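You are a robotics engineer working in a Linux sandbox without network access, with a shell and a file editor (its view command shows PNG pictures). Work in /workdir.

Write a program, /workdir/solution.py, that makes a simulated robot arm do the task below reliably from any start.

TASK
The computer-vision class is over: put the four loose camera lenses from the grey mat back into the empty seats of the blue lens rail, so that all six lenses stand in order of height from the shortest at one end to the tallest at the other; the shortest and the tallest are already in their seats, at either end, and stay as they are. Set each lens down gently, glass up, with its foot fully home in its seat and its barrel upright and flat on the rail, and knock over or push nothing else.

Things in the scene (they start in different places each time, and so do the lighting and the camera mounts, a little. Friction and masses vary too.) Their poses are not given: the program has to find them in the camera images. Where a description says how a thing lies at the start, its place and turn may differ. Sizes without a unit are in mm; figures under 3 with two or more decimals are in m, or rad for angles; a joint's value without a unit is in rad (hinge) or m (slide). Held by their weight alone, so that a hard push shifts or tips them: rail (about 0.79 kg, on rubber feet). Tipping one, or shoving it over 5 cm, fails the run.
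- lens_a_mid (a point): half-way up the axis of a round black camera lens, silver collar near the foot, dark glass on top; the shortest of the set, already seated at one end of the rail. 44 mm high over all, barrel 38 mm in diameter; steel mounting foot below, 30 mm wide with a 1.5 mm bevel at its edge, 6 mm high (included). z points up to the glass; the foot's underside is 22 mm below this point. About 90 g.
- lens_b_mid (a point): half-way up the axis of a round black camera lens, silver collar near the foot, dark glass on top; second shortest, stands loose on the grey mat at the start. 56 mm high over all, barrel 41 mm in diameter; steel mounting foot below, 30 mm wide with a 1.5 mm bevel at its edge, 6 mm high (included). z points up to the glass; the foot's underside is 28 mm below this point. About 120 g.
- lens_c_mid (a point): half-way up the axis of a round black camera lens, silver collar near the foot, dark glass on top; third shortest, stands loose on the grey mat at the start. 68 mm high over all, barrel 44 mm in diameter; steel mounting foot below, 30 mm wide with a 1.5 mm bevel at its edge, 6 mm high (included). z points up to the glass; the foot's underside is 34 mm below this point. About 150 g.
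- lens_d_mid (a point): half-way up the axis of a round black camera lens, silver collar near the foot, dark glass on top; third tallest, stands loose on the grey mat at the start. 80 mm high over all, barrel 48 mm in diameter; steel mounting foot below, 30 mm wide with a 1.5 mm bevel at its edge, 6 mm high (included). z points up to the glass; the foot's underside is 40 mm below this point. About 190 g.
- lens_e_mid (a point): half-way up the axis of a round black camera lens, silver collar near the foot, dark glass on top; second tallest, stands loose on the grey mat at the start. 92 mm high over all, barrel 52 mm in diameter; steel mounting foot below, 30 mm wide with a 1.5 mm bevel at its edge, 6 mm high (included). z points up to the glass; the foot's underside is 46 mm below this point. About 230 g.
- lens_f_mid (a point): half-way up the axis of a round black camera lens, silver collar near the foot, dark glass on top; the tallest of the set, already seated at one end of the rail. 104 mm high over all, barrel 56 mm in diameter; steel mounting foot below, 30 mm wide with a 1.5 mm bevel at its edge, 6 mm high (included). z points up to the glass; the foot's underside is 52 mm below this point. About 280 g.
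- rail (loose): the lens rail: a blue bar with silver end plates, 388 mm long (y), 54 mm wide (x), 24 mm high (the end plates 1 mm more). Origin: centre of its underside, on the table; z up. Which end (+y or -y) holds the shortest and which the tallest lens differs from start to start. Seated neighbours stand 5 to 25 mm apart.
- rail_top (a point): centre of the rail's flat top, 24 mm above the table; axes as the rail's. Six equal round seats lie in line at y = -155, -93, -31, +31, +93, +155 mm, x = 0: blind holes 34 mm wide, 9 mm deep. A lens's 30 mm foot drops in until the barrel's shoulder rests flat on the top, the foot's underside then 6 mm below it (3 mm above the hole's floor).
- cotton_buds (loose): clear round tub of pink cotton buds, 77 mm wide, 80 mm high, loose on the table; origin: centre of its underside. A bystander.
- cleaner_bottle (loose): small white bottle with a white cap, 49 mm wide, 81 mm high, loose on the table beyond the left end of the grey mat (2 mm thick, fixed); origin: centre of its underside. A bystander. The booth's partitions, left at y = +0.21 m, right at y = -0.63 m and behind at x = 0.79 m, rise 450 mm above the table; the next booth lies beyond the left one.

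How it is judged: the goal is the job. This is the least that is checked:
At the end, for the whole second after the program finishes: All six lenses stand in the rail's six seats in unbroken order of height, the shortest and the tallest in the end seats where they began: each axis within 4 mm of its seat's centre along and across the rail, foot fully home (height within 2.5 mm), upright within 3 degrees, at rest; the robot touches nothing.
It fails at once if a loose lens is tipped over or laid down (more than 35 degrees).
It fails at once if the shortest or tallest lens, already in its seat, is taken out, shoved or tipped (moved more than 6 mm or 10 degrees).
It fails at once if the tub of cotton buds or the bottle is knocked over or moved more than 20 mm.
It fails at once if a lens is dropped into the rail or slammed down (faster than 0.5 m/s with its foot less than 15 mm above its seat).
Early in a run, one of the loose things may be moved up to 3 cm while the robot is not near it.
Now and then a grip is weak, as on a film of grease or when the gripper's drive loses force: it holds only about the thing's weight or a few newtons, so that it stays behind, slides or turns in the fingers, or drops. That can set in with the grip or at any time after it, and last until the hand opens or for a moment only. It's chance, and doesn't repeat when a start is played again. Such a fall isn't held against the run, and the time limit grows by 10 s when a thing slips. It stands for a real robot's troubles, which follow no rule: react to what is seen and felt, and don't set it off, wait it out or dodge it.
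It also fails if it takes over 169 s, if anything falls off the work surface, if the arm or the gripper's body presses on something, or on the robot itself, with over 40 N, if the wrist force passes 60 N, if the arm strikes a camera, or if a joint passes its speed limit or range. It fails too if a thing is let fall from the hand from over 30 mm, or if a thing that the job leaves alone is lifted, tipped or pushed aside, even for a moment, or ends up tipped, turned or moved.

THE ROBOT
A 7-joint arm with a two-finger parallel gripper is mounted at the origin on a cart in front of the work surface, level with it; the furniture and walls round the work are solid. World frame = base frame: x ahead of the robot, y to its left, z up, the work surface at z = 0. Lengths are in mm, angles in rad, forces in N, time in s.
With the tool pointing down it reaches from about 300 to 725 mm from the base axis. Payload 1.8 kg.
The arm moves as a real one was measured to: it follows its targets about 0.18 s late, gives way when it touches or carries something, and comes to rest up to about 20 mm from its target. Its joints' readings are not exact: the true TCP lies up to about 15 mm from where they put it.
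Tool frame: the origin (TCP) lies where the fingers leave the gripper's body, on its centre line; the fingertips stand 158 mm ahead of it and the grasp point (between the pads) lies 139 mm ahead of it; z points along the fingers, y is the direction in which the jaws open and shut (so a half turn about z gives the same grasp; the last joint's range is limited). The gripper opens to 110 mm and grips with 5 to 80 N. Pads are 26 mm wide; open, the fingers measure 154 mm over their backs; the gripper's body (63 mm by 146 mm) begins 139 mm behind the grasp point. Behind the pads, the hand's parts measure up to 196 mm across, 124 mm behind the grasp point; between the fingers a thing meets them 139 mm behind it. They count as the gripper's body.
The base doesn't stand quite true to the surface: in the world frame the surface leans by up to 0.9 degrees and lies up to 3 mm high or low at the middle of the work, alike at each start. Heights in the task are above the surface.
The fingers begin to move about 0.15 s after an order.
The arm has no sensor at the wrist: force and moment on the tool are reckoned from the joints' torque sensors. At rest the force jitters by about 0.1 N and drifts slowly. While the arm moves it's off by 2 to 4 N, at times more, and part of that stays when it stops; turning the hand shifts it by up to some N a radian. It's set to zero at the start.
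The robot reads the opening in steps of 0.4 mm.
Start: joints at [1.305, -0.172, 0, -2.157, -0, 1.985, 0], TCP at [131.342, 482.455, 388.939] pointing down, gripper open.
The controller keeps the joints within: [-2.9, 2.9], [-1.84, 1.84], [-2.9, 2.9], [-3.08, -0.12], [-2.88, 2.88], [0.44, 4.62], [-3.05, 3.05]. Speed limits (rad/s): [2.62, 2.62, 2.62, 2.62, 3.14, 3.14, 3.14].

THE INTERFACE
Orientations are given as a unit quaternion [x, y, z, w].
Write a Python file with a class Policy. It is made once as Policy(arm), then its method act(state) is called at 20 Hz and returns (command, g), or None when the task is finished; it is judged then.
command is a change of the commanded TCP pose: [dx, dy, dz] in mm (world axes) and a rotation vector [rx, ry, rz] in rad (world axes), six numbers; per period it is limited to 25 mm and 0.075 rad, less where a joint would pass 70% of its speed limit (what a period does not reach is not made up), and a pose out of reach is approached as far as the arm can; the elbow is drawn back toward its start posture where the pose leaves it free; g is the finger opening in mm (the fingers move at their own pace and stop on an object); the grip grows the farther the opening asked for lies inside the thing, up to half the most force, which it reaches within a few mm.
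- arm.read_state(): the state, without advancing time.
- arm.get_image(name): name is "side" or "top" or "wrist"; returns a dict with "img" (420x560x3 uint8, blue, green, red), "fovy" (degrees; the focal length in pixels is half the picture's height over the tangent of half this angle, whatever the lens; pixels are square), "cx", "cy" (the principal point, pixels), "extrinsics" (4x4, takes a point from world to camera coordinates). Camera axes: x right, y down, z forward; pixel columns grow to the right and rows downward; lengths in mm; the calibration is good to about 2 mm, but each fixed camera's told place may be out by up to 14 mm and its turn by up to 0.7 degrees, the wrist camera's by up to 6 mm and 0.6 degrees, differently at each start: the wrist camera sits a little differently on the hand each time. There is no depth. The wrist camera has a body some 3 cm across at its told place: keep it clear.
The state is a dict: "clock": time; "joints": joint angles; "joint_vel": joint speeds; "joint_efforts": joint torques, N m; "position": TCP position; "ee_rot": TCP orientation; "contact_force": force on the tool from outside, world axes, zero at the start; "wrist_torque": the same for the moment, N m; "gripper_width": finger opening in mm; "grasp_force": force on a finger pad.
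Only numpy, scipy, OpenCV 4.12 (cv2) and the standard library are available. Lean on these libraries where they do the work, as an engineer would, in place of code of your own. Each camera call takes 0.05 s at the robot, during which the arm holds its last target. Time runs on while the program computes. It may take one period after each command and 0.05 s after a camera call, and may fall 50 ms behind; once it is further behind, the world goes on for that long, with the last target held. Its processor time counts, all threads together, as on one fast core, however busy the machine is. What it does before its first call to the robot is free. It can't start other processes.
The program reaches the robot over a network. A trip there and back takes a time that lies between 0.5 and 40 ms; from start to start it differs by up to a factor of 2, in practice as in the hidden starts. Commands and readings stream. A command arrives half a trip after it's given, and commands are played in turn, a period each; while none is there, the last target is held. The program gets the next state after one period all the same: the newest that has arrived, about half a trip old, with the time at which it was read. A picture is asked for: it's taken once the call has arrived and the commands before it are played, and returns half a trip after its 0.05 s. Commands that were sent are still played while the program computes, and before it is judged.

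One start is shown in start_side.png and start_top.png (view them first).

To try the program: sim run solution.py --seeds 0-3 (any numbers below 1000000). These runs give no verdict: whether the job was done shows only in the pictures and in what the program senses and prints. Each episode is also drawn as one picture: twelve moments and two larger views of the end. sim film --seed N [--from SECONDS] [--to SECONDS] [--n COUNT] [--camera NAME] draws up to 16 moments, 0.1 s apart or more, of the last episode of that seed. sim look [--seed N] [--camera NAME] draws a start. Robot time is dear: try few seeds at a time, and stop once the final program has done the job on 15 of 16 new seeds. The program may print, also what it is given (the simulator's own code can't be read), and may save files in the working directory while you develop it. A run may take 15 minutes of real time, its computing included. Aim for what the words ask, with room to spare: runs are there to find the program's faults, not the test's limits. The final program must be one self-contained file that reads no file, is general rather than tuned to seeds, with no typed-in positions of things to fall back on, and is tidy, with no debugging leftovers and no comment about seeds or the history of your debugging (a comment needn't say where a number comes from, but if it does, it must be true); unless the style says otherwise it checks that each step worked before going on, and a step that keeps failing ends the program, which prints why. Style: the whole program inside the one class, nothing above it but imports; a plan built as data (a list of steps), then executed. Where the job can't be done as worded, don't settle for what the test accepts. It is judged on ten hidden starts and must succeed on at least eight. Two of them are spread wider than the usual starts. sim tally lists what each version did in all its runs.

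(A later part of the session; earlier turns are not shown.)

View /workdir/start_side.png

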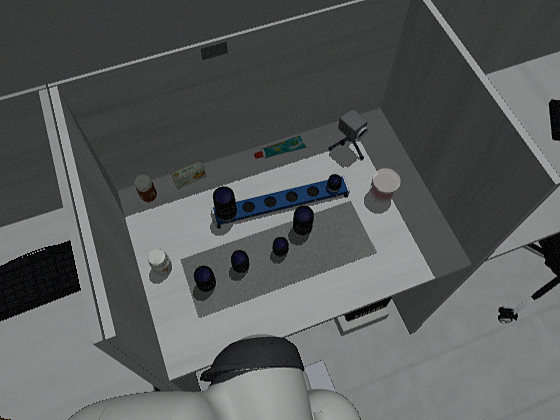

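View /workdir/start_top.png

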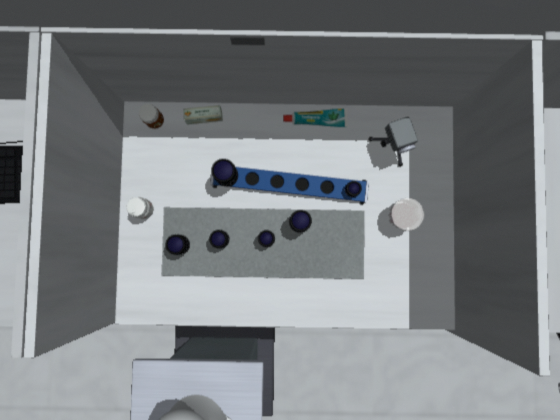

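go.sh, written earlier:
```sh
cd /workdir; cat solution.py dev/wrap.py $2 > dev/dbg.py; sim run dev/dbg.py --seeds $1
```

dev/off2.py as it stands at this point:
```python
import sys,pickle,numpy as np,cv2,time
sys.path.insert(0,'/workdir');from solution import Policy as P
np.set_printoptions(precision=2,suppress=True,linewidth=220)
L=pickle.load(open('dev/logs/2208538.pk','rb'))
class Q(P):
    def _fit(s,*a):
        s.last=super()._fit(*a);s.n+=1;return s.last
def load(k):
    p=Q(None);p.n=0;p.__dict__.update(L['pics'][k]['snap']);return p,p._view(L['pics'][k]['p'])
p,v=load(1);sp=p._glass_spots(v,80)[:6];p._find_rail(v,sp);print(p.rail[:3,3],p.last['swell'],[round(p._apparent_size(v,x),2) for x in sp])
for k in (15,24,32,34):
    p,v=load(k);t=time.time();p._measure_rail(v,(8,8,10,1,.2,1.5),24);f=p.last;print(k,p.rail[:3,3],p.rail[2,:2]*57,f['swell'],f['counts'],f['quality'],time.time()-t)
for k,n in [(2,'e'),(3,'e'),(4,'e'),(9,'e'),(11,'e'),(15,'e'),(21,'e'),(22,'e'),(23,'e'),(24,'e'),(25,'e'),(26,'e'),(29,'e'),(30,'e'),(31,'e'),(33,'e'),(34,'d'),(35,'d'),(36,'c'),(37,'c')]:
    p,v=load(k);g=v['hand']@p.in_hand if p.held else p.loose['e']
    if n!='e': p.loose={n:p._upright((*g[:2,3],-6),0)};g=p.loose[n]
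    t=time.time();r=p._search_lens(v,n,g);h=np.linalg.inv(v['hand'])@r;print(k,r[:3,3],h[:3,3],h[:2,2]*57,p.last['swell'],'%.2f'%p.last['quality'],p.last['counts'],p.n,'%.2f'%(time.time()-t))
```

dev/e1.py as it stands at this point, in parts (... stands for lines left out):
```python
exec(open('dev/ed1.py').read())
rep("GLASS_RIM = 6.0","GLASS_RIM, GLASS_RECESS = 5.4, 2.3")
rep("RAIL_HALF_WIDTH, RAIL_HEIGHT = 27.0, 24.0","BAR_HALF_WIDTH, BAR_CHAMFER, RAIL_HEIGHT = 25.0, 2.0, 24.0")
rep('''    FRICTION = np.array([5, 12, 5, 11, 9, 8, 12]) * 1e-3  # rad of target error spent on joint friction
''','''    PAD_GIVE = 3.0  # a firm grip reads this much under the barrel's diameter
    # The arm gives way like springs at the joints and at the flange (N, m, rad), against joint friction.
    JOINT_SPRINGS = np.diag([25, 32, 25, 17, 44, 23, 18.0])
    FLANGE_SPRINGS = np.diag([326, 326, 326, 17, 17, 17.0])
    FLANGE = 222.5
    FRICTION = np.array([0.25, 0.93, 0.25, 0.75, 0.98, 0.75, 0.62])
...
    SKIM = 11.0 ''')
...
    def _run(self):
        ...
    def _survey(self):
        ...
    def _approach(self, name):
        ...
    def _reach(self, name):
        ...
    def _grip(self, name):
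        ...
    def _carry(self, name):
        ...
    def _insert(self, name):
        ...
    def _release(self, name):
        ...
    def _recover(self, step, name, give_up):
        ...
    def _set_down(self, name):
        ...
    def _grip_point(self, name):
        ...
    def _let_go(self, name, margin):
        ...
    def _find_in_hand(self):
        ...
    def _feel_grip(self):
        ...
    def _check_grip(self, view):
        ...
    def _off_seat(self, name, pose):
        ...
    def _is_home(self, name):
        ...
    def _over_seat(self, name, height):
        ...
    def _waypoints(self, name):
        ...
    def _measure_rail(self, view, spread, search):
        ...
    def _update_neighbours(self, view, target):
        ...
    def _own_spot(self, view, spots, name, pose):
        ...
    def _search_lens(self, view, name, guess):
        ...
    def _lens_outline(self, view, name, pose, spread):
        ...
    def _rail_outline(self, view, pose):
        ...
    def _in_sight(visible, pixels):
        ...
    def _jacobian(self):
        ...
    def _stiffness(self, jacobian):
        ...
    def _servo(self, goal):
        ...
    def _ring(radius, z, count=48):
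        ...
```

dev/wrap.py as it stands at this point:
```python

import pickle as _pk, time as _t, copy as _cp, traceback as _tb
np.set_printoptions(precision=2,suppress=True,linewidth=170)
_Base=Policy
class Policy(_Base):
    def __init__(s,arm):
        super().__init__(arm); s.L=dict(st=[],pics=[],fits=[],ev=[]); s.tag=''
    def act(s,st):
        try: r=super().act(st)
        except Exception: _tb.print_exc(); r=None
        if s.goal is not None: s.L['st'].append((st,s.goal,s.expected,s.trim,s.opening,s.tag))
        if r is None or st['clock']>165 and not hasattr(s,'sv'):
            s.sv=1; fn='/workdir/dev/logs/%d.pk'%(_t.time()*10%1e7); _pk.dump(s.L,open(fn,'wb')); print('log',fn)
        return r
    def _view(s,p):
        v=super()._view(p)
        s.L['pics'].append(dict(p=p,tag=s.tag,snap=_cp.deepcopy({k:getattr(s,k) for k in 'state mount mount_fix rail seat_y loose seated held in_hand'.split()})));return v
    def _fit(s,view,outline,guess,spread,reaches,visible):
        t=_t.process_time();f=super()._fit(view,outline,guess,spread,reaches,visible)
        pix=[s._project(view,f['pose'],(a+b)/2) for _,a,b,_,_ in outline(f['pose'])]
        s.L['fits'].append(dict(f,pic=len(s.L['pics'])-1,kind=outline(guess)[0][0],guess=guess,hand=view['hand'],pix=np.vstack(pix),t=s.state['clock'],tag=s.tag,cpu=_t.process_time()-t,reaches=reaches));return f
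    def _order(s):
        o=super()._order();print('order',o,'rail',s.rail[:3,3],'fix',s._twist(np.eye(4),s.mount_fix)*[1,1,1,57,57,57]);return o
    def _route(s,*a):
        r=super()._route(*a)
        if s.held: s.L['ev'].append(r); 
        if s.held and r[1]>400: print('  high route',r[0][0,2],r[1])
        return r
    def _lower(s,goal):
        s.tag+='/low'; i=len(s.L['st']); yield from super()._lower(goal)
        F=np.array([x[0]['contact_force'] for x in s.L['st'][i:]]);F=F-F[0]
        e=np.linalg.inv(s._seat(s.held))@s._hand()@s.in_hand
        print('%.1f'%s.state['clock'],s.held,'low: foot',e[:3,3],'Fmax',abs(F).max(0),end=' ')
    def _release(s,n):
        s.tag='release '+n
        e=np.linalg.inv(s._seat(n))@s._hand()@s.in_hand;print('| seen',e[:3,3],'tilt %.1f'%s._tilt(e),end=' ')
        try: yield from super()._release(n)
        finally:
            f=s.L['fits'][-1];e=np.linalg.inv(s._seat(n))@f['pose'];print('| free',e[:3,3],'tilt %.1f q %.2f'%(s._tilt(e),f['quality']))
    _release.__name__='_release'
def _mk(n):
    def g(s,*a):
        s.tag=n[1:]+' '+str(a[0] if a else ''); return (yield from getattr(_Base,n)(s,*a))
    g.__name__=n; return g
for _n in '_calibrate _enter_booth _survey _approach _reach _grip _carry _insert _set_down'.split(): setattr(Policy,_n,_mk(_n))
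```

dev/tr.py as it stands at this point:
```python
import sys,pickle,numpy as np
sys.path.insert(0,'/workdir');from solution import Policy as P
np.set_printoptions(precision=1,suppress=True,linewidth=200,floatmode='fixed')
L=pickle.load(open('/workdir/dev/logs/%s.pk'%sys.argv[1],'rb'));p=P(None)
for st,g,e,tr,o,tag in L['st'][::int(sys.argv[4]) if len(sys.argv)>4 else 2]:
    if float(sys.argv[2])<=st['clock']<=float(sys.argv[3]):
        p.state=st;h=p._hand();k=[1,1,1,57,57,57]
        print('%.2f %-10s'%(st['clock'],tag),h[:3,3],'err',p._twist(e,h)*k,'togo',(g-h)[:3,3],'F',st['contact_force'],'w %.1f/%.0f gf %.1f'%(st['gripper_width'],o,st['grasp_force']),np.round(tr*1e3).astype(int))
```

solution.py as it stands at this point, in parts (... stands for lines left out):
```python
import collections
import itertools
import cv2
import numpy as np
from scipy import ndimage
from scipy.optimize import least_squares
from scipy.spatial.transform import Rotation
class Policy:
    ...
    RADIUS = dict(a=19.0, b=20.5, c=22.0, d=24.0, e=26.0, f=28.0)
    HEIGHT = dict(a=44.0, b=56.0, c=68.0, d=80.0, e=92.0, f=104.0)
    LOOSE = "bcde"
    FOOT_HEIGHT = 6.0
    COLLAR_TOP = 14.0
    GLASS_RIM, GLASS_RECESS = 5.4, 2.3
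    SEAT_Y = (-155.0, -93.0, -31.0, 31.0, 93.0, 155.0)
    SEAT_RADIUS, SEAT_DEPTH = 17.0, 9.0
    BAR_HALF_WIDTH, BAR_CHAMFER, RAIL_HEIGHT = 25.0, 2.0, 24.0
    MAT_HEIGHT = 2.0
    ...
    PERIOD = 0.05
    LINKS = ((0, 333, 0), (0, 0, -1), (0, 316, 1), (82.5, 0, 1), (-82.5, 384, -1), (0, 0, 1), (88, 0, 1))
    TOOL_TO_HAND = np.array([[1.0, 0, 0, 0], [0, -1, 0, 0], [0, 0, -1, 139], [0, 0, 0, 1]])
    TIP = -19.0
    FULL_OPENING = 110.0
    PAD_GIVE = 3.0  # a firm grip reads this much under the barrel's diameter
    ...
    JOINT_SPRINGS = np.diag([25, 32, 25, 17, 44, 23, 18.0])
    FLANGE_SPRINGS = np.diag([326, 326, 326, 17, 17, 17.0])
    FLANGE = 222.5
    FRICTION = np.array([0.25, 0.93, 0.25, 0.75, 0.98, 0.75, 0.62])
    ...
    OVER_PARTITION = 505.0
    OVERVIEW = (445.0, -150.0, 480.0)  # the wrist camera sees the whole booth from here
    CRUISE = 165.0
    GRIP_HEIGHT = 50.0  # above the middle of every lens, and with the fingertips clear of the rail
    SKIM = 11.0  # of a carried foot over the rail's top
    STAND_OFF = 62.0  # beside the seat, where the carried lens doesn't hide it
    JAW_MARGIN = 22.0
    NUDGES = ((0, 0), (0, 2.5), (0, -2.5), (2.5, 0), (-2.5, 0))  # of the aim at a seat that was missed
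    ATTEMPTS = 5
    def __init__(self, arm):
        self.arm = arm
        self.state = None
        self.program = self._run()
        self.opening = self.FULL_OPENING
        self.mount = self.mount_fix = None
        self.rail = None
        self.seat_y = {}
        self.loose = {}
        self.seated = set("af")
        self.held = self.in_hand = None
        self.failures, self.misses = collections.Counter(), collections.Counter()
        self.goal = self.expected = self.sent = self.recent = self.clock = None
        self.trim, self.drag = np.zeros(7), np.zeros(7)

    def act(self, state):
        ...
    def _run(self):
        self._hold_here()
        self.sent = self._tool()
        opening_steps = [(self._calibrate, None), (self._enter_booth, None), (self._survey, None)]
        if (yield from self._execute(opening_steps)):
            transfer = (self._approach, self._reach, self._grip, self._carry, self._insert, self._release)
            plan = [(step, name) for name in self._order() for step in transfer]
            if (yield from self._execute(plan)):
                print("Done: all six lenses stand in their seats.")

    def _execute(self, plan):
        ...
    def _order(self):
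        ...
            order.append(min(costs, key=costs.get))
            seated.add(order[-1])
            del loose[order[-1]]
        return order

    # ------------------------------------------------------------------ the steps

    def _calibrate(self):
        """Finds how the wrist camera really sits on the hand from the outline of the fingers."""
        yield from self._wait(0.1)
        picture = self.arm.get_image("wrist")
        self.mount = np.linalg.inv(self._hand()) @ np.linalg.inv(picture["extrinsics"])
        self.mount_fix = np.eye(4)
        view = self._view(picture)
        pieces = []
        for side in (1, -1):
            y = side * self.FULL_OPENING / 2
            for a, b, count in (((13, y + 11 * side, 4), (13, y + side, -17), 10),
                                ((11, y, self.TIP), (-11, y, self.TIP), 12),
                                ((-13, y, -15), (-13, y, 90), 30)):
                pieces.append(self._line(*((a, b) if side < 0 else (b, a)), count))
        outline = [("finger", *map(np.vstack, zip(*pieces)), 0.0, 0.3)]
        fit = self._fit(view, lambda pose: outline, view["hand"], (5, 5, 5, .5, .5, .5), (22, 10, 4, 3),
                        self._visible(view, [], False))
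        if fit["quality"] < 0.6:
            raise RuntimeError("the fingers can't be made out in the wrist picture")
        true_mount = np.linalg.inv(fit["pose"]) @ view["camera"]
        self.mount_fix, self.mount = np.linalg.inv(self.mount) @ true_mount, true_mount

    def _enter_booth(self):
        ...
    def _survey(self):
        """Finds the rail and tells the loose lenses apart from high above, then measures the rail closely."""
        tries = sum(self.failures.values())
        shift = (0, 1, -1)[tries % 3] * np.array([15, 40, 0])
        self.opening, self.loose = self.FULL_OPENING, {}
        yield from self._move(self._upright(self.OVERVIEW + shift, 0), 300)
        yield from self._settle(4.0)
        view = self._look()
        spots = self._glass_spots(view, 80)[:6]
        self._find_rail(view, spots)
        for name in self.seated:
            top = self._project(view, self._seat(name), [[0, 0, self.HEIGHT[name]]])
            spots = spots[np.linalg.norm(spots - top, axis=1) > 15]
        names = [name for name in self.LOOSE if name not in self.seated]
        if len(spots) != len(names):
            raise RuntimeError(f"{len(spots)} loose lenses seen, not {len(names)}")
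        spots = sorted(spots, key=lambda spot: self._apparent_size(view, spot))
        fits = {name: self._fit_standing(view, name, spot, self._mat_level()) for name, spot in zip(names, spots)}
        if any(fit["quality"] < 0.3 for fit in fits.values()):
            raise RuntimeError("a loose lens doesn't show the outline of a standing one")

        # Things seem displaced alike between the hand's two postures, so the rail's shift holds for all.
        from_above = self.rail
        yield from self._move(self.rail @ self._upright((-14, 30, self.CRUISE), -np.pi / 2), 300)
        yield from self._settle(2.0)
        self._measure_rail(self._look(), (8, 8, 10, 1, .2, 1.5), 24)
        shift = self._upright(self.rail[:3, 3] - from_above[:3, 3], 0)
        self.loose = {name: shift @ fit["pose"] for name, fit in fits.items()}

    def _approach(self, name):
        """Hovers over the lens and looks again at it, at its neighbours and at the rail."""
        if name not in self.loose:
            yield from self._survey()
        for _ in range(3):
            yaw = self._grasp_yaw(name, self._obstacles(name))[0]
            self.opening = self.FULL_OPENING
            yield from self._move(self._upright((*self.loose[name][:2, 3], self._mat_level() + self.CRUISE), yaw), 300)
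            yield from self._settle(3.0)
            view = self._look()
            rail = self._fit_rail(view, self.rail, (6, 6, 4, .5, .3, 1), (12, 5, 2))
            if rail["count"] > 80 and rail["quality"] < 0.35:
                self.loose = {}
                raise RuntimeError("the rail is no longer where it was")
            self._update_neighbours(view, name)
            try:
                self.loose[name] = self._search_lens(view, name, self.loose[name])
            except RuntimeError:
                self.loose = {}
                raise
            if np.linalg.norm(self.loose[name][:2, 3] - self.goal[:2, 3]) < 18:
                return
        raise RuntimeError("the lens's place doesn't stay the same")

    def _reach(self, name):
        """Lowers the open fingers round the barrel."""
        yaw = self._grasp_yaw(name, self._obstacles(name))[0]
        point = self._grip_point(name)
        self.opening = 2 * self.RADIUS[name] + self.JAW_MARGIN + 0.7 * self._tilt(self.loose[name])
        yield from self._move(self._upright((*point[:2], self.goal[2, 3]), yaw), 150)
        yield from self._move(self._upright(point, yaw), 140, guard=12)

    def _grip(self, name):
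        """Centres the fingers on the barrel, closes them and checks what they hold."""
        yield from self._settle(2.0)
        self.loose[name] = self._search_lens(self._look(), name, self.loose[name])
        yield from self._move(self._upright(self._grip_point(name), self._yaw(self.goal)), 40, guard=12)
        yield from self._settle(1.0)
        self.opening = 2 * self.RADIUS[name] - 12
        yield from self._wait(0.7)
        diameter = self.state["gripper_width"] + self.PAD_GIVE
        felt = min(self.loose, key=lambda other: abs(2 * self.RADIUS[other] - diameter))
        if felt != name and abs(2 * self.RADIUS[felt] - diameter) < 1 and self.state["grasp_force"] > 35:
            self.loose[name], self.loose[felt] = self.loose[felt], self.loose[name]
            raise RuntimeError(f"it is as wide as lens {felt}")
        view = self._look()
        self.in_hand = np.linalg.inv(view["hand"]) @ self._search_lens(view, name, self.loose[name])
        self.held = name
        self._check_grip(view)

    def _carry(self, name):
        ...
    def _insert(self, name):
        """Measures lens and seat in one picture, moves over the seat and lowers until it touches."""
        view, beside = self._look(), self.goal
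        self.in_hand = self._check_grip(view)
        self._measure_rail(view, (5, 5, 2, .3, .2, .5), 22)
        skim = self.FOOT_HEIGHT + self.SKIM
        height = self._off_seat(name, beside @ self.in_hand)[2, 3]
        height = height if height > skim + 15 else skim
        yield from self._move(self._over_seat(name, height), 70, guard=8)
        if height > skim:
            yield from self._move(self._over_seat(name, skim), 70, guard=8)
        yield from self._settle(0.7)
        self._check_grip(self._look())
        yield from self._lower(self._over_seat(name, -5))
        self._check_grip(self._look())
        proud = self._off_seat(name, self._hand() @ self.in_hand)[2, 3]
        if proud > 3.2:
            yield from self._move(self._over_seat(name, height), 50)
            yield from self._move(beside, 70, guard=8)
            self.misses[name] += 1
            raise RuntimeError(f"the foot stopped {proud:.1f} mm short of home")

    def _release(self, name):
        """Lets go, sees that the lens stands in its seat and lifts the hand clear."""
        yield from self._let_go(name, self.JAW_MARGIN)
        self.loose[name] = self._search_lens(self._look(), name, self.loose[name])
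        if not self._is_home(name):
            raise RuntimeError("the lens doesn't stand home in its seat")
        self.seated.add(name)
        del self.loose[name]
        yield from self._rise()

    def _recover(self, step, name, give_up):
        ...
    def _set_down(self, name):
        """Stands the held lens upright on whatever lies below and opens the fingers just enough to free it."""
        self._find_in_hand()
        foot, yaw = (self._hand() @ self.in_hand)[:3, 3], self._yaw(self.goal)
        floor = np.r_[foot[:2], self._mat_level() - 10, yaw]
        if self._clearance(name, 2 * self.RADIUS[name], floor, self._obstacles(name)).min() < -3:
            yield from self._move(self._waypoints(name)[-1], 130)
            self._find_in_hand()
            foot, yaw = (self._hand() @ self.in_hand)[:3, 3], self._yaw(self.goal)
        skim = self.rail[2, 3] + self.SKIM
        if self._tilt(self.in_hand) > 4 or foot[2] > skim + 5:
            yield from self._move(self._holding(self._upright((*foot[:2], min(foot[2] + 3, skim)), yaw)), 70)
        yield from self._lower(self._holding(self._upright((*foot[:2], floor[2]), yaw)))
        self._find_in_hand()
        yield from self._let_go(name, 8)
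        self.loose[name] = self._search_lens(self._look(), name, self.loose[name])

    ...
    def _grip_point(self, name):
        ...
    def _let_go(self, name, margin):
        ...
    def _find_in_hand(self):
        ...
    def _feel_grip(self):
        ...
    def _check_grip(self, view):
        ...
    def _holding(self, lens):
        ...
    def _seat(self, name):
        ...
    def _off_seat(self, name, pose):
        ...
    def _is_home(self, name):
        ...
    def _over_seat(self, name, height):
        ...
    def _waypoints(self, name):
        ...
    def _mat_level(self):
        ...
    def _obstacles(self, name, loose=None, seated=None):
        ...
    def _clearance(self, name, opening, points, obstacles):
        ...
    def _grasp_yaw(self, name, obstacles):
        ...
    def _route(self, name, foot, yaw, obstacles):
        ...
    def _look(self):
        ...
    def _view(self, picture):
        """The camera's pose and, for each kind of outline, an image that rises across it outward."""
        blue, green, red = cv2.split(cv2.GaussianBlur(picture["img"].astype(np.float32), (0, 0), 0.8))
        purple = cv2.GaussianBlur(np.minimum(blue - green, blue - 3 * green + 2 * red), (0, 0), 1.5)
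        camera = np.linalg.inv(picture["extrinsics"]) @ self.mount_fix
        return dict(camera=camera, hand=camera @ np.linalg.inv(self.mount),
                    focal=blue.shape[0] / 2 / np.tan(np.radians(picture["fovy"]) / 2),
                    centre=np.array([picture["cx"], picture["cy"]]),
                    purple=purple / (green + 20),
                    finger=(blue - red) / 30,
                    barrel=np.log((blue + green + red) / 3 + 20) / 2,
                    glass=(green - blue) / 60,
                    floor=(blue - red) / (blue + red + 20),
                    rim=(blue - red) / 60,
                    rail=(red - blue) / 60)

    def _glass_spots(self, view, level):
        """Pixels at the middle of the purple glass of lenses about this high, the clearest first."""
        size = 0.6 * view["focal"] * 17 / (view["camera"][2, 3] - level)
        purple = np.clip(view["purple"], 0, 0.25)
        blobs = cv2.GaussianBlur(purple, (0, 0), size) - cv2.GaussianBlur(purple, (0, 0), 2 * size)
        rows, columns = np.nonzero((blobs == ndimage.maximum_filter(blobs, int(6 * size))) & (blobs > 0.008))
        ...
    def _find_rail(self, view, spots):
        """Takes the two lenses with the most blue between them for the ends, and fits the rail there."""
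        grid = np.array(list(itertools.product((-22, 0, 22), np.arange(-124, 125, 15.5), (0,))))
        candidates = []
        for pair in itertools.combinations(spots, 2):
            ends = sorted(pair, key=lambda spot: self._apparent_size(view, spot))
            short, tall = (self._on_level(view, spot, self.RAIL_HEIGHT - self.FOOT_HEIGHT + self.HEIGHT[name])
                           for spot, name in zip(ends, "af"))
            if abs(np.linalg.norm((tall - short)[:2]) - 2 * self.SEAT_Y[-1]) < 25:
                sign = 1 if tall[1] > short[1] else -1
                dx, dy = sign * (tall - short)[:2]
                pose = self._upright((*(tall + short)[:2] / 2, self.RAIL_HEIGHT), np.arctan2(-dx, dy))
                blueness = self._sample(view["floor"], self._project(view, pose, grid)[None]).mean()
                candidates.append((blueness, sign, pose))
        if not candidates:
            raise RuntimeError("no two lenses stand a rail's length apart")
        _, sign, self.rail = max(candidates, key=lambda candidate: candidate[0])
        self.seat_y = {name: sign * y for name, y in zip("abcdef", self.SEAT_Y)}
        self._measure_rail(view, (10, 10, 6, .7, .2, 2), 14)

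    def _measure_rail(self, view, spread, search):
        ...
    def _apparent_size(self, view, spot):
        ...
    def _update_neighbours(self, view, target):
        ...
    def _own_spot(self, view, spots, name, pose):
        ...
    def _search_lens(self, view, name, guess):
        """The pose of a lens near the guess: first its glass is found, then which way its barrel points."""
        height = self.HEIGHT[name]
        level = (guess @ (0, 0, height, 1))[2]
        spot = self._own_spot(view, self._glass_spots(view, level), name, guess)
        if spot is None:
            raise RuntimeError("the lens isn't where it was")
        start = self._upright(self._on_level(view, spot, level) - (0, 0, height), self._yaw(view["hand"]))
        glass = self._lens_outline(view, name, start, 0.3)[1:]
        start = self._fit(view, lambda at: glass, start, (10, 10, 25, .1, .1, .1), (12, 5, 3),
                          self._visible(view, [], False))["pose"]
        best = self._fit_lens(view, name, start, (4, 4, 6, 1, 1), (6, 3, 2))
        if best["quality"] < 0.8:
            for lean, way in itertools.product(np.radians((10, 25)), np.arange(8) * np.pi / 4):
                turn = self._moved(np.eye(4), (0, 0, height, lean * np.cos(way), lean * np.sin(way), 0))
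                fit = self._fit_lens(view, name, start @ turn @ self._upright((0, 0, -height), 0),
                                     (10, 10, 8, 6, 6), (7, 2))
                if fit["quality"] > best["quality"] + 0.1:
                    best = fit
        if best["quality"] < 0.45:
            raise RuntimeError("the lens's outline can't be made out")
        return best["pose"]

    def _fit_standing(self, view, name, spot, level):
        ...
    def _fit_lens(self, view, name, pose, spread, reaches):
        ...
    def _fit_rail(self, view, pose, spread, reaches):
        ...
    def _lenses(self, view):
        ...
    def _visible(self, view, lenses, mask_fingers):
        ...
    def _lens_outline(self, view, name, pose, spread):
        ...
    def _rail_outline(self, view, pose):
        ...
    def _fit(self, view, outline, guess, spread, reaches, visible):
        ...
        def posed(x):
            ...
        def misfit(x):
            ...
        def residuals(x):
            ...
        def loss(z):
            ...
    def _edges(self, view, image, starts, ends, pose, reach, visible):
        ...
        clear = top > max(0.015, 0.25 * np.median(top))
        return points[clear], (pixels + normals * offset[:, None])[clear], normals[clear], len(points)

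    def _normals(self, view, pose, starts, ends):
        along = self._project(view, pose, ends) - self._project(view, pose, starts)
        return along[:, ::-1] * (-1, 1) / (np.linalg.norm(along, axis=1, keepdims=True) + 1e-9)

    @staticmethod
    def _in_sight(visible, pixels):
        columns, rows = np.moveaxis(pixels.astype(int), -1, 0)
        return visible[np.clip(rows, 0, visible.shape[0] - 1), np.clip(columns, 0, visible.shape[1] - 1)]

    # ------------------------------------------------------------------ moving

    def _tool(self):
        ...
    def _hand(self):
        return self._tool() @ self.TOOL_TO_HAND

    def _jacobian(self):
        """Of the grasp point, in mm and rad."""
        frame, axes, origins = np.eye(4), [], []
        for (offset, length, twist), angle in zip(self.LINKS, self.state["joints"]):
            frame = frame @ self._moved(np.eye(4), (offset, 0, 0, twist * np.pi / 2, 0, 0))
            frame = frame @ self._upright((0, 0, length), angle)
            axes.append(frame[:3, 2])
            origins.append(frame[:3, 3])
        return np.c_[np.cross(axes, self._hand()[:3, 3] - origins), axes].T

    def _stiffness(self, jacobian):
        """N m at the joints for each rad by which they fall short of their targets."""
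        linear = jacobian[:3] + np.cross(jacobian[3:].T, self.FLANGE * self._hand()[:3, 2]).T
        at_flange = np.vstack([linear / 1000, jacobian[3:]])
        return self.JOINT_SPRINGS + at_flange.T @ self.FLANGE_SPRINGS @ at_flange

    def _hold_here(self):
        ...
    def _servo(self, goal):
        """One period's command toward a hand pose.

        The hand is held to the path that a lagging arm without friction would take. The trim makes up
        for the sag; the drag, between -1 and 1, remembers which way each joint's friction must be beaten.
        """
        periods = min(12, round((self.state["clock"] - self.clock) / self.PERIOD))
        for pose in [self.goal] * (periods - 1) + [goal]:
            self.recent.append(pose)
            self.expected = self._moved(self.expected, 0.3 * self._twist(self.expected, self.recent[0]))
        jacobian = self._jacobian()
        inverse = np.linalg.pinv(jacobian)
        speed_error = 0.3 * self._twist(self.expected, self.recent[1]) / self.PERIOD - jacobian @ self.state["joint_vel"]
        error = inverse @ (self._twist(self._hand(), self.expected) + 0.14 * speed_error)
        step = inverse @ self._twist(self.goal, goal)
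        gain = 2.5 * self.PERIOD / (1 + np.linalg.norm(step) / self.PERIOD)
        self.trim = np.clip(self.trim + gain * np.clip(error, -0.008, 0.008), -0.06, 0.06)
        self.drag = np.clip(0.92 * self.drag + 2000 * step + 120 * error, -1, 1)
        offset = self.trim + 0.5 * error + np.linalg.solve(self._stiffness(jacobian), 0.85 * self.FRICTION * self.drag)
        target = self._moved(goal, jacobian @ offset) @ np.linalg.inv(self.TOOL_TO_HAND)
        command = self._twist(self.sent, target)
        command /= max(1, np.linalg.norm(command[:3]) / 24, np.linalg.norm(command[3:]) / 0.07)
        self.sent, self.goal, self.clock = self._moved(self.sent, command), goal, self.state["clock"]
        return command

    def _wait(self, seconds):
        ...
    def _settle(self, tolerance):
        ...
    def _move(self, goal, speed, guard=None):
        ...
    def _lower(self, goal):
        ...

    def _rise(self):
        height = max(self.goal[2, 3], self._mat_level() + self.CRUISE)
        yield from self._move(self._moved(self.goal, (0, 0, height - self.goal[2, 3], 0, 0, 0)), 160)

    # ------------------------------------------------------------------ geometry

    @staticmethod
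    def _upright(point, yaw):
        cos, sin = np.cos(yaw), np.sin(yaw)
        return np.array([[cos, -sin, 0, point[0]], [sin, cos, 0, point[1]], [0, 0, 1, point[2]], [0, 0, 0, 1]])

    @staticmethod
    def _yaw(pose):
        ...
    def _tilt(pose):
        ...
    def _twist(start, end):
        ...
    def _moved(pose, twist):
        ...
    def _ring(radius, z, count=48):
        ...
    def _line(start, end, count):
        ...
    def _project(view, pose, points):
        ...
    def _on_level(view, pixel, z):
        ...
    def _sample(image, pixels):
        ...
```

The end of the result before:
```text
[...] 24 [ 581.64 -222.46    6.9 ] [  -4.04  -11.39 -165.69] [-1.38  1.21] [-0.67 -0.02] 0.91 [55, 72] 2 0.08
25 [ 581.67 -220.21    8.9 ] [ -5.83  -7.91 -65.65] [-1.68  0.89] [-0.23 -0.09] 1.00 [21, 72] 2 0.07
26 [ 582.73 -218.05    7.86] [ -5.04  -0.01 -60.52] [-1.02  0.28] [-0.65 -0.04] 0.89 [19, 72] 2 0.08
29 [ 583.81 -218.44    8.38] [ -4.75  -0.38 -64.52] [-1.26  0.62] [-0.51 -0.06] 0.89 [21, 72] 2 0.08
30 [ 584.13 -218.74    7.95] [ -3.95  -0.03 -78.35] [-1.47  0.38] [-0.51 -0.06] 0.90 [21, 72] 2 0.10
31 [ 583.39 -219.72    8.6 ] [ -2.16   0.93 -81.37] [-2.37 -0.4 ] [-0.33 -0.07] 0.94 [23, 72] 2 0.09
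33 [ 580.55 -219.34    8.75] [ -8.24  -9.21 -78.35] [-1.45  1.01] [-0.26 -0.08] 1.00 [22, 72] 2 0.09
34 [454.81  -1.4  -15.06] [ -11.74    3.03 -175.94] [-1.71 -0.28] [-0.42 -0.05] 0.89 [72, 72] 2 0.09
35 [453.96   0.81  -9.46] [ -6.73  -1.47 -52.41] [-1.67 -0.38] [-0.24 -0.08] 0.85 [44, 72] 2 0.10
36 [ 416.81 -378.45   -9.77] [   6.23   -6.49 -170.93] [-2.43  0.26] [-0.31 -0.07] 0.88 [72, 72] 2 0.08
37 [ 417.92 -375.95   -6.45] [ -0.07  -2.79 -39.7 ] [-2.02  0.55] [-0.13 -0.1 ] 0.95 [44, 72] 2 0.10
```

```bash
cd /workdir; cat > dev/an12.py <<'E'
exec(open('dev/off2.py').read().split('p,v=load(1)')[0])
O=[]
for k,nm,spot in ((4,'e',(256,285)),(3,'e',(262,290)),(15,'f',(122,188)),(35,'d',(263,290)),(37,'c',(262,281)),(2,'e',(262,237)),(2,'b',(244,348)),(22,'b',(446,288))):
    p,v=load(k);R,H=p.RADIUS[nm],p.HEIGHT[nm];vis=np.ones((420,560),bool)
    G=p._upright(p._on_level(v,np.array(spot,float),H+(10 if nm=='f' else -6))-[0,0,H],0)
    gl=p._lens_outline(v,nm,G,.1)[1:]
    T=p._fit(v,lambda at:gl,G,(10,10,20,.01,.01,.01),(12,5,2),vis)['pose']
    c=(np.linalg.inv(T)@v['camera'])[:3,3];a0=np.arctan2(c[1],c[0])
    g=L['pics'][k]['p']['img'].astype(np.float32).mean(2)
    zs=np.arange(-10,46,2.);pr=[]
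    for z in zs:
        a=a0+np.linspace(-.35,.35,15);pr.append(p._sample(g,p._project(v,T,np.c_[R*np.cos(a),R*np.sin(a),0*a+z])[None]).mean())
    print(k,nm,'view %.0f deg'%np.degrees(np.arctan2(np.hypot(*c[:2])-R,c[2]-10)),np.round(pr).astype(int))
    a=np.linspace(-np.pi/2,np.pi/2,2)
    o=cv2.resize((255*(L['pics'][k]['p']['img']/255.)**.5).astype(np.uint8),None,fx=3.4,fy=3.4,interpolation=cv2.INTER_CUBIC)
    for z in (6,H):
        for x in p._project(v,T,p._ring(R,z)): cv2.circle(o,tuple(np.round(x*3.4+1.2).astype(int)),1,(0,255,0),-1)
    u,w=(p._project(v,T,[[0,0,H*.7]])[0]*3.4).astype(int);O.append(cv2.getRectSubPix(o,(420,520),(float(u),float(w))))
print(zs)
cv2.imwrite('dev/a.png',np.vstack([np.hstack(O[:4]),np.hstack(O[4:])]))
E
python3 dev/an12.py
```

View /workdir/dev/a.png

```text
4 e view 13 deg [74 73 71 67 60 49 36 25 16 11  8  9 12 13 13 14 11  7  6  6  6  7 11 21 32 38 36 26]
3 e view 13 deg [74 73 72 69 64 56 45 32 20 12 10 10 11 14 14 11  9  8  8  6  6  6 10 18 30 40 41 30]
15 f view 13 deg [89 85 80 75 72 70 67 61 53 41 29 19 14 11 11 13 14 14 14 12  8  7  7  6  6  6 10 16]
35 d view 15 deg [81 81 81 81 80 79 72 60 45 28 16 12 14 15 16 16 13 10  7  8 16 30 45 52 41 25 14 12]
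37 c view 15 deg [62 62 63 63 61 57 49 37 22 10  7  8  9 11 10  9 10 14 29 39 38 27 14  8  8  8  9 10]
2 e view 10 deg [53 51 47 42 37 30 24 19 14 12 10  9  9  8  8  7  7  7  8  8 10 13 16 17 17 15 14 12]
2 b view 30 deg [59 58 58 58 57 58 57 54 46 35 28 24 18 11  7  6  7  6  4  8  7  5  5  4  5  5  5  3]
22 b view 30 deg [73 73 72 72 72 72 71 72 70 58 41 41 40 21 12 12 12 11  7  8  7  7  7  6  6  5  7  5]
[-10.  -8.  -6.  -4.  -2.   0.   2.   4.   6.   8.  10.  12.  14.  16.  18.  20.  22.  24.  26.  28.  30.  32.  34.  36.  38.  40.  42.  44.]
```

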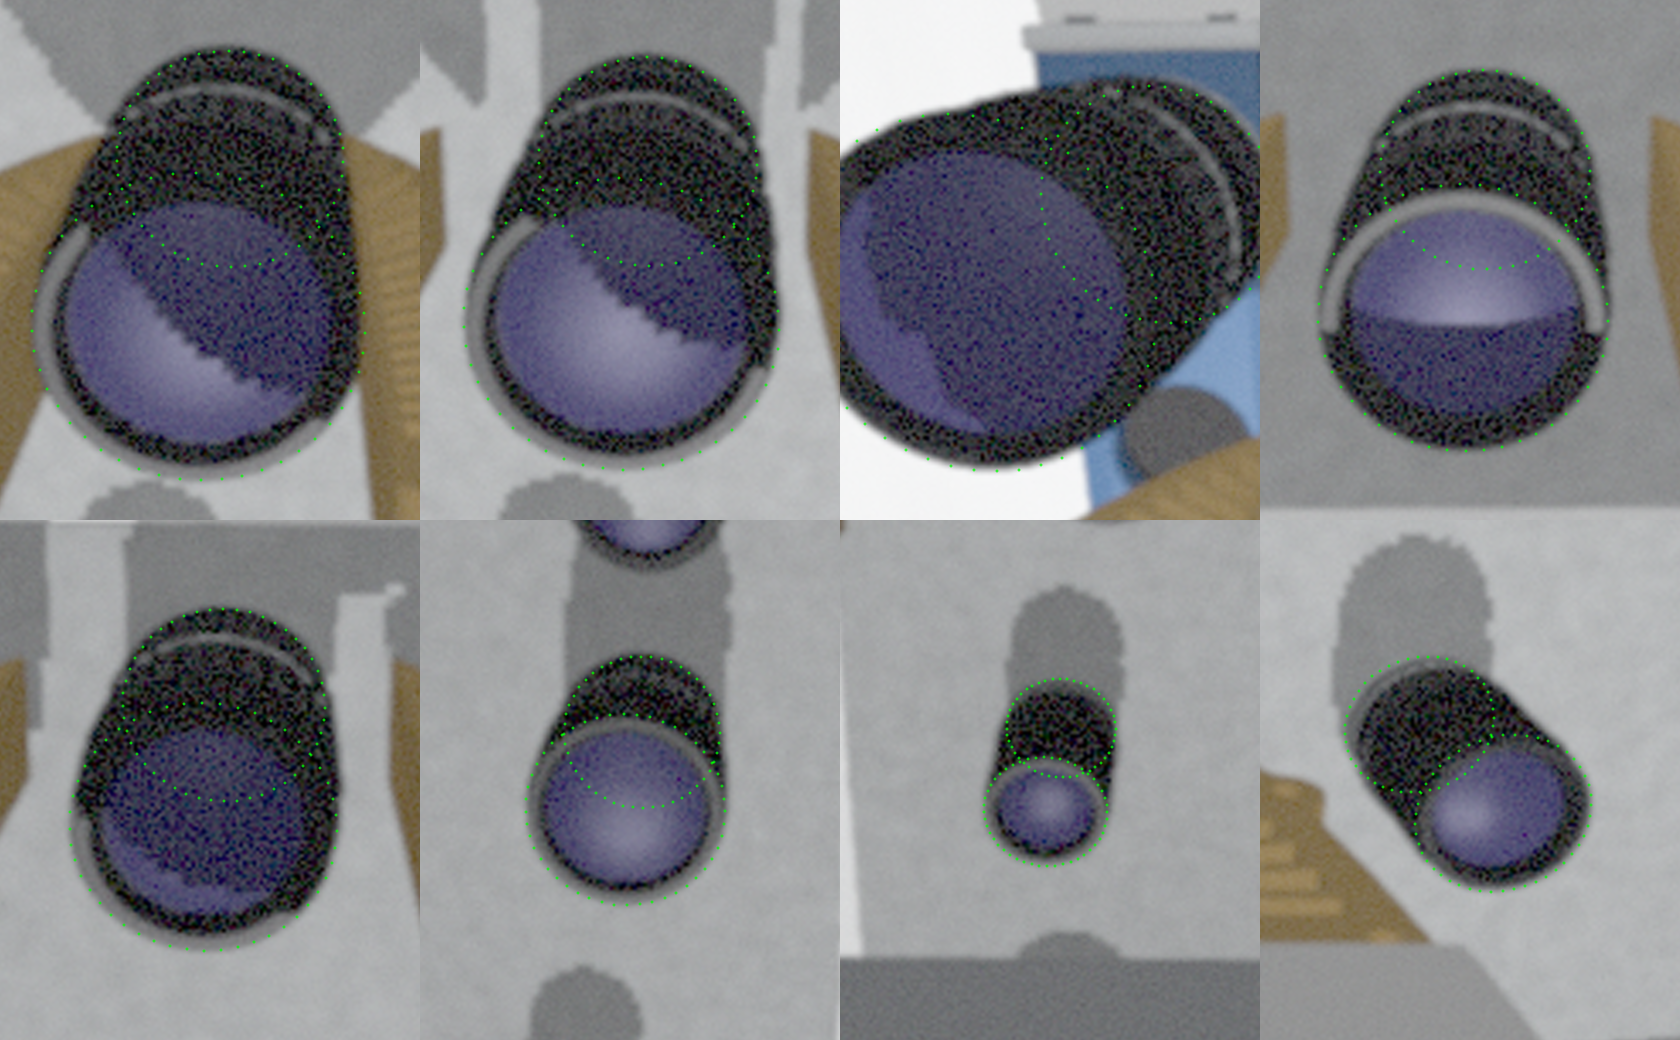

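```bash
cd /workdir; cat > dev/e2.py <<'E'
exec(open('dev/ed1.py').read())
rep("opening_steps = [(self._calibrate, None), (self._enter_booth, None), (self._survey, None)]","opening_steps = [(step, None) for step in (self._calibrate_camera, self._enter_booth, self._calibrate_arm)]")
rep("def _calibrate(self)","def _calibrate_camera(self)")
rep("        self.mount = self.mount_fix = None\n","        self.told_mount = self.mount = None\n        self.joint_errors = np.zeros(7)\n")
rep('''        self.mount = np.linalg.inv(self._hand()) @ np.linalg.inv(picture["extrinsics"])
        self.mount_fix = np.eye(4)
''','''        self.told_mount = self.mount = np.linalg.inv(self._hand()) @ np.linalg.inv(picture["extrinsics"])
''')
rep('''        true_mount = np.linalg.inv(fit["pose"]) @ view["camera"]
        self.mount_fix, self.mount = np.linalg.inv(self.mount) @ true_mount, true_mount
''','''        self.mount = np.linalg.inv(fit["pose"]) @ view["camera"]
''')
rep('''    CRUISE =''','''    RAIL_VIEWS = ((-14, 55, 290), (-14, 85, 140), (-14, -30, 140), (-55, 25, 140))  # from the rail's centre
    CRUISE =''')
rep('''        """Finds the rail and tells the loose lenses apart from high above, then measures the rail closely."""''','''        """Finds the rail and tells the loose lenses apart by size in one picture from high above."""''')
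i=s.index('\n        # Things seem displaced');j=s.index('    def _approach')
s=s[:i]+'''        self.loose = {name: fit["pose"] for name, fit in fits.items()}
        return view

    def _calibrate_arm(self):
        """Finds the errors of the joints' readings with which the rail shows at one place from everywhere."""
        views = [(yield from self._survey())]
        rails, noise = [self.rail], [(4, 4, 6)] + [(0.4, 0.4, 2.5)] * len(self.RAIL_VIEWS)
        for point in self.RAIL_VIEWS:
            yield from self._move(self._level(rails[0]) @ self._upright(point, -np.pi / 2), 300)
            yield from self._settle(4.0)
            views.append(self._look())
            self._measure_rail(views[-1], (8, 8, 10, 1, .2, 1.5), 24)
            rails.append(self.rail)
        known_errors = self.joint_errors
        for _ in range(2):
            # The unknowns are the rail's centre and the seven errors, each likely within 0.012 rad.
            rows, values = [np.c_[np.zeros((7, 3)), np.eye(7)] / 0.012], [np.zeros(7)]
            for view, rail, sigma in zip(views, rails, np.array(noise)):
                lever = self._shifted(view["jacobian"], rail[:3, 3] - view["hand"][:3, 3])[:3]
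                rows.append(np.c_[np.eye(3), -lever] / sigma[:, None])
                values.append((rail[:3, 3] - lever @ self.joint_errors) / sigma)
            solution, misfit = np.linalg.lstsq(np.vstack(rows), np.concatenate(values))[:2]
            self.joint_errors = solution[3:]
            correction = np.linalg.inv(views[0]["hand"])
            correction = self._place_camera(views[0])["hand"] @ correction
            self.loose = {name: self._level(correction @ pose) for name, pose in self.loose.items()}
            self.rail = self._upright(solution[:3], self._yaw(rails[-1]))
            rails = [self._fit_rail(self._place_camera(view), self.rail, (5, 5, 5, .7, .2, 1), (6, 3, 2))["pose"]
                     for view in views]
        if misfit[0] > 90:
            self.joint_errors = known_errors
            raise RuntimeError("the views of the rail don't agree")
        self.rail[2, 3] = np.mean([rail[2, 3] for rail in rails[2:]])
        self._hold_here()

'''+s[j:]
rep('''        camera = np.linalg.inv(picture["extrinsics"]) @ self.mount_fix
        return dict(camera=camera, hand=camera @ np.linalg.inv(self.mount),
''','''        view = dict(told_hand=np.linalg.inv(self.told_mount @ picture["extrinsics"]), jacobian=self._jacobian(),
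''')
rep('''                    rail=(red - blue) / 60)
''','''                    rail=(red - blue) / 60)
        return self._place_camera(view)

    def _place_camera(self, view):
        view["hand"] = self._moved(view["told_hand"], view["jacobian"] @ self.joint_errors)
        view["camera"] = view["hand"] @ self.mount
        return view
''')
rep('''        return self._tool() @ self.TOOL_TO_HAND
''','''        return self._moved(self._tool() @ self.TOOL_TO_HAND, self._jacobian() @ self.joint_errors)
''')
rep('''        return np.c_[np.cross(axes, self._hand()[:3, 3] - origins), axes].T
''','''        return np.c_[np.cross(axes, (self._tool() @ self.TOOL_TO_HAND)[:3, 3] - origins), axes].T

    @staticmethod
    def _shifted(jacobian, offset):
        """The Jacobian of another point that moves with the hand."""
        return np.vstack([jacobian[:3] + np.cross(jacobian[3:].T, offset).T, jacobian[3:]])
''')
rep('''        linear = jacobian[:3] + np.cross(jacobian[3:].T, self.FLANGE * self._hand()[:3, 2]).T
        at_flange = np.vstack([linear / 1000, jacobian[3:]])
''','''        at_flange = self._shifted(jacobian, self.FLANGE * self.goal[:3, 2])
        at_flange[:3] /= 1000
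''')
rep("self._moved(goal, jacobian @ offset)","self._moved(goal, jacobian @ (offset - self.joint_errors))")
rep('''    @staticmethod
    def _yaw(pose):''','''    def _level(self, pose):
        return self._upright(pose[:3, 3], self._yaw(pose))

    def _square(self, point, yaw):
        """A pose that stands square on the table."""
        return self._moved(self._upright(point, yaw), np.r_[0, 0, 0, np.cross((0, 0, 1), self.rail[:3, 2])])

    @staticmethod
    def _yaw(pose):''')
# the table's normal from the standing lens
rep('''        self.loose[name] = self._search_lens(self._look(), name, self.loose[name])
        yield from self._move(self._upright(self._grip_point(name), self._yaw(self.goal)), 40, guard=12)
''','''        self.loose[name] = lens = self._search_lens(self._look(), name, self.loose[name])
        if self._tilt(lens) < 2.5:
            # A standing lens shows the table's lean better than the narrow rail does.
            self.rail = self._moved(self.rail, np.r_[0, 0, 0, 0.7 * np.cross(self.rail[:3, 2], lens[:3, 2])])
        yield from self._move(self._square(self._grip_point(name), self._yaw(self.goal)), 40, guard=12)
''')
rep("self._move(self._upright((*point[:2], self.goal[2, 3]), yaw), 150)","self._move(self._square((*point[:2], self.goal[2, 3]), yaw), 150)")
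rep("self._move(self._upright(point, yaw), 140","self._move(self._square(point, yaw), 140")
rep("self._holding(self._upright(","self._holding(self._square(")
rep("(5, 5, 2, .3, .2, .5), 22","(5, 5, 1.5, .15, .1, .4), 22")
rep("start = self._upright(self._on_level(view, spot, level) - (0, 0, height), self._yaw(view[\"hand\"]))","start = self._square(self._on_level(view, spot, level) - height * self.rail[:3, 2], self._yaw(view[\"hand\"]))")
rep("self.RAIL_HEIGHT), np.arctan2(-dx, dy))","level), np.arctan2(-dx, dy))")
rep("        candidates = []\n","        level = self.RAIL_HEIGHT if self.rail is None else self.rail[2, 3]\n        candidates = []\n")
rep("spot, self.RAIL_HEIGHT - self.FOOT_HEIGHT + self.HEIGHT[name])","spot, level - self.FOOT_HEIGHT + self.HEIGHT[name])")
rep("self._measure_rail(view, (10, 10, 6, .7, .2, 2), 14)","self._measure_rail(view, (10, 10, 6 if len(self.seated) == 2 else 1, .7, .2, 2), 14)")
open('solution.py','w').write(s)
w=open('dev/wrap.py').read()
w=w.replace("mount mount_fix","mount told_mount joint_errors").replace("'fix',s._twist(np.eye(4),s.mount_fix)*[1,1,1,57,57,57]","'dq',s.joint_errors*1e3,'rails',np.array([f['pose'][:3,3]-s.rail[:3,3] for f in s.L['fits'][-5:]]).round(1).tolist()").replace("'_calibrate _enter","'_calibrate_camera _calibrate_arm _enter").replace("s.opening,s.tag))","s.opening,s.tag,s._hand()))")
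w=w.replace("'tilt %.1f'%s._tilt(e),end","'up',s.rail[:2,2]*57,'w %.1f'%(s.state['gripper_width']-2*s.RADIUS[n]),end")
open('dev/wrap.py','w').write(w)
E
python3 dev/e2.py; sed -i 's/for st,g,e,tr,o,tag in/for st,g,e,tr,o,tag,h in/; s/p.state=st;h=p._hand();//' dev/tr.py; bash dev/go.sh 2; cat > dev/last <<'E'
ls -t /workdir/dev/logs | sed -n ${1:-1}p | cut -d. -f1
E
python3 dev/tr.py $(sh dev/last) 14 34 4 | cut -c1-150
```

```text
seed 2: stopped at 86.53 s: the program stopped with an error, or used up its computing time (86.53 s, 0.58 s of it while the program computed)
  peaks (forces smoothed over 0.04 s; joint_speed as a share of its limit): {'wrist_N': 3.11, 'joint_speed': 0.37}
  printed:
    Traceback (most recent call last):
      File "/workdir/dev/dbg.py", line 929, in act
        s.sv=1; fn='/workdir/dev/logs/%d.pk'%(_t.time()*10%1e7); _pk.dump(s.L,open(fn,'wb')); print('log',fn)
                                                                 ~~~~~~~~^^^^^^^^^^^^^^^^^^^
    OSError: [Errno 27] File too large
    order ['d', 'e', 'b', 'c'] rail [ 593.01 -123.49   21.35] dq [-0.1  -2.22 -1.98 -3.39 15.12 -5.51 -6.37] rails [[-3.7, -1.8, 2.4], [0.1, -0.1, 2.6], [-0.1, 0.0, 0.9], [0.1, -0.0, -1.0], [-0.0, 0.0, 0.0]]
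    27.1 d low: foot [ 0.26  0.35 -4.52] Fmax [1.47 3.05 2.72] | seen [ 0.26  0.35 -4.52] up [-0.04  0.79] w -2.6 | free [ 0.01  1.53 -8.13] tilt 0.5 q 0.93
    42.2 e low: foot [ 0.23 -0.09 -4.56] Fmax [1.61 1.91 1.39] | seen [ 0.23 -0.09 -4.56] up [0.02 0.98] w -2.5 | free [-0.24  0.63 -7.9 ] tilt 0.7 q 0.96
    57.8 b low: foot [ 0.19  0.07 -4.54] Fmax [1.57 2.01 2.37] | seen [ 0.19  0.07 -4.54] up [-0.18  0.92] w -2.4 | free [ -0.17   1.34 -10.85] tilt 0.3 q 0.86
    66.9 s: carry c failed: the grip has weakened to 15 N
    71.0 c low: foot [-138.89 -302.19  -29.31] Fmax [2.47 1.94 7.53] 85.0 c low: foot [ 0.27 -0.15 -4.52] Fmax [1.9  3.52 1.51] | seen [ 0.27 -0.15 -4.52] up [0.3  1.47] w -3.2 | free [-0.47 -0.83 -7.44] tilt 1.5 q 0.91
    Done: all six lenses stand in their seats.
seed 2 drawn, picture: /workdir/pics/film_5_2.png
1 run
Traceback (most recent call last):
  File "/workdir/dev/tr.py", line 4, in <module>
    L=pickle.load(open('/workdir/dev/logs/%s.pk'%sys.argv[1],'rb'));p=P(None)
_pickle.UnpicklingError: pickle data was truncated
```

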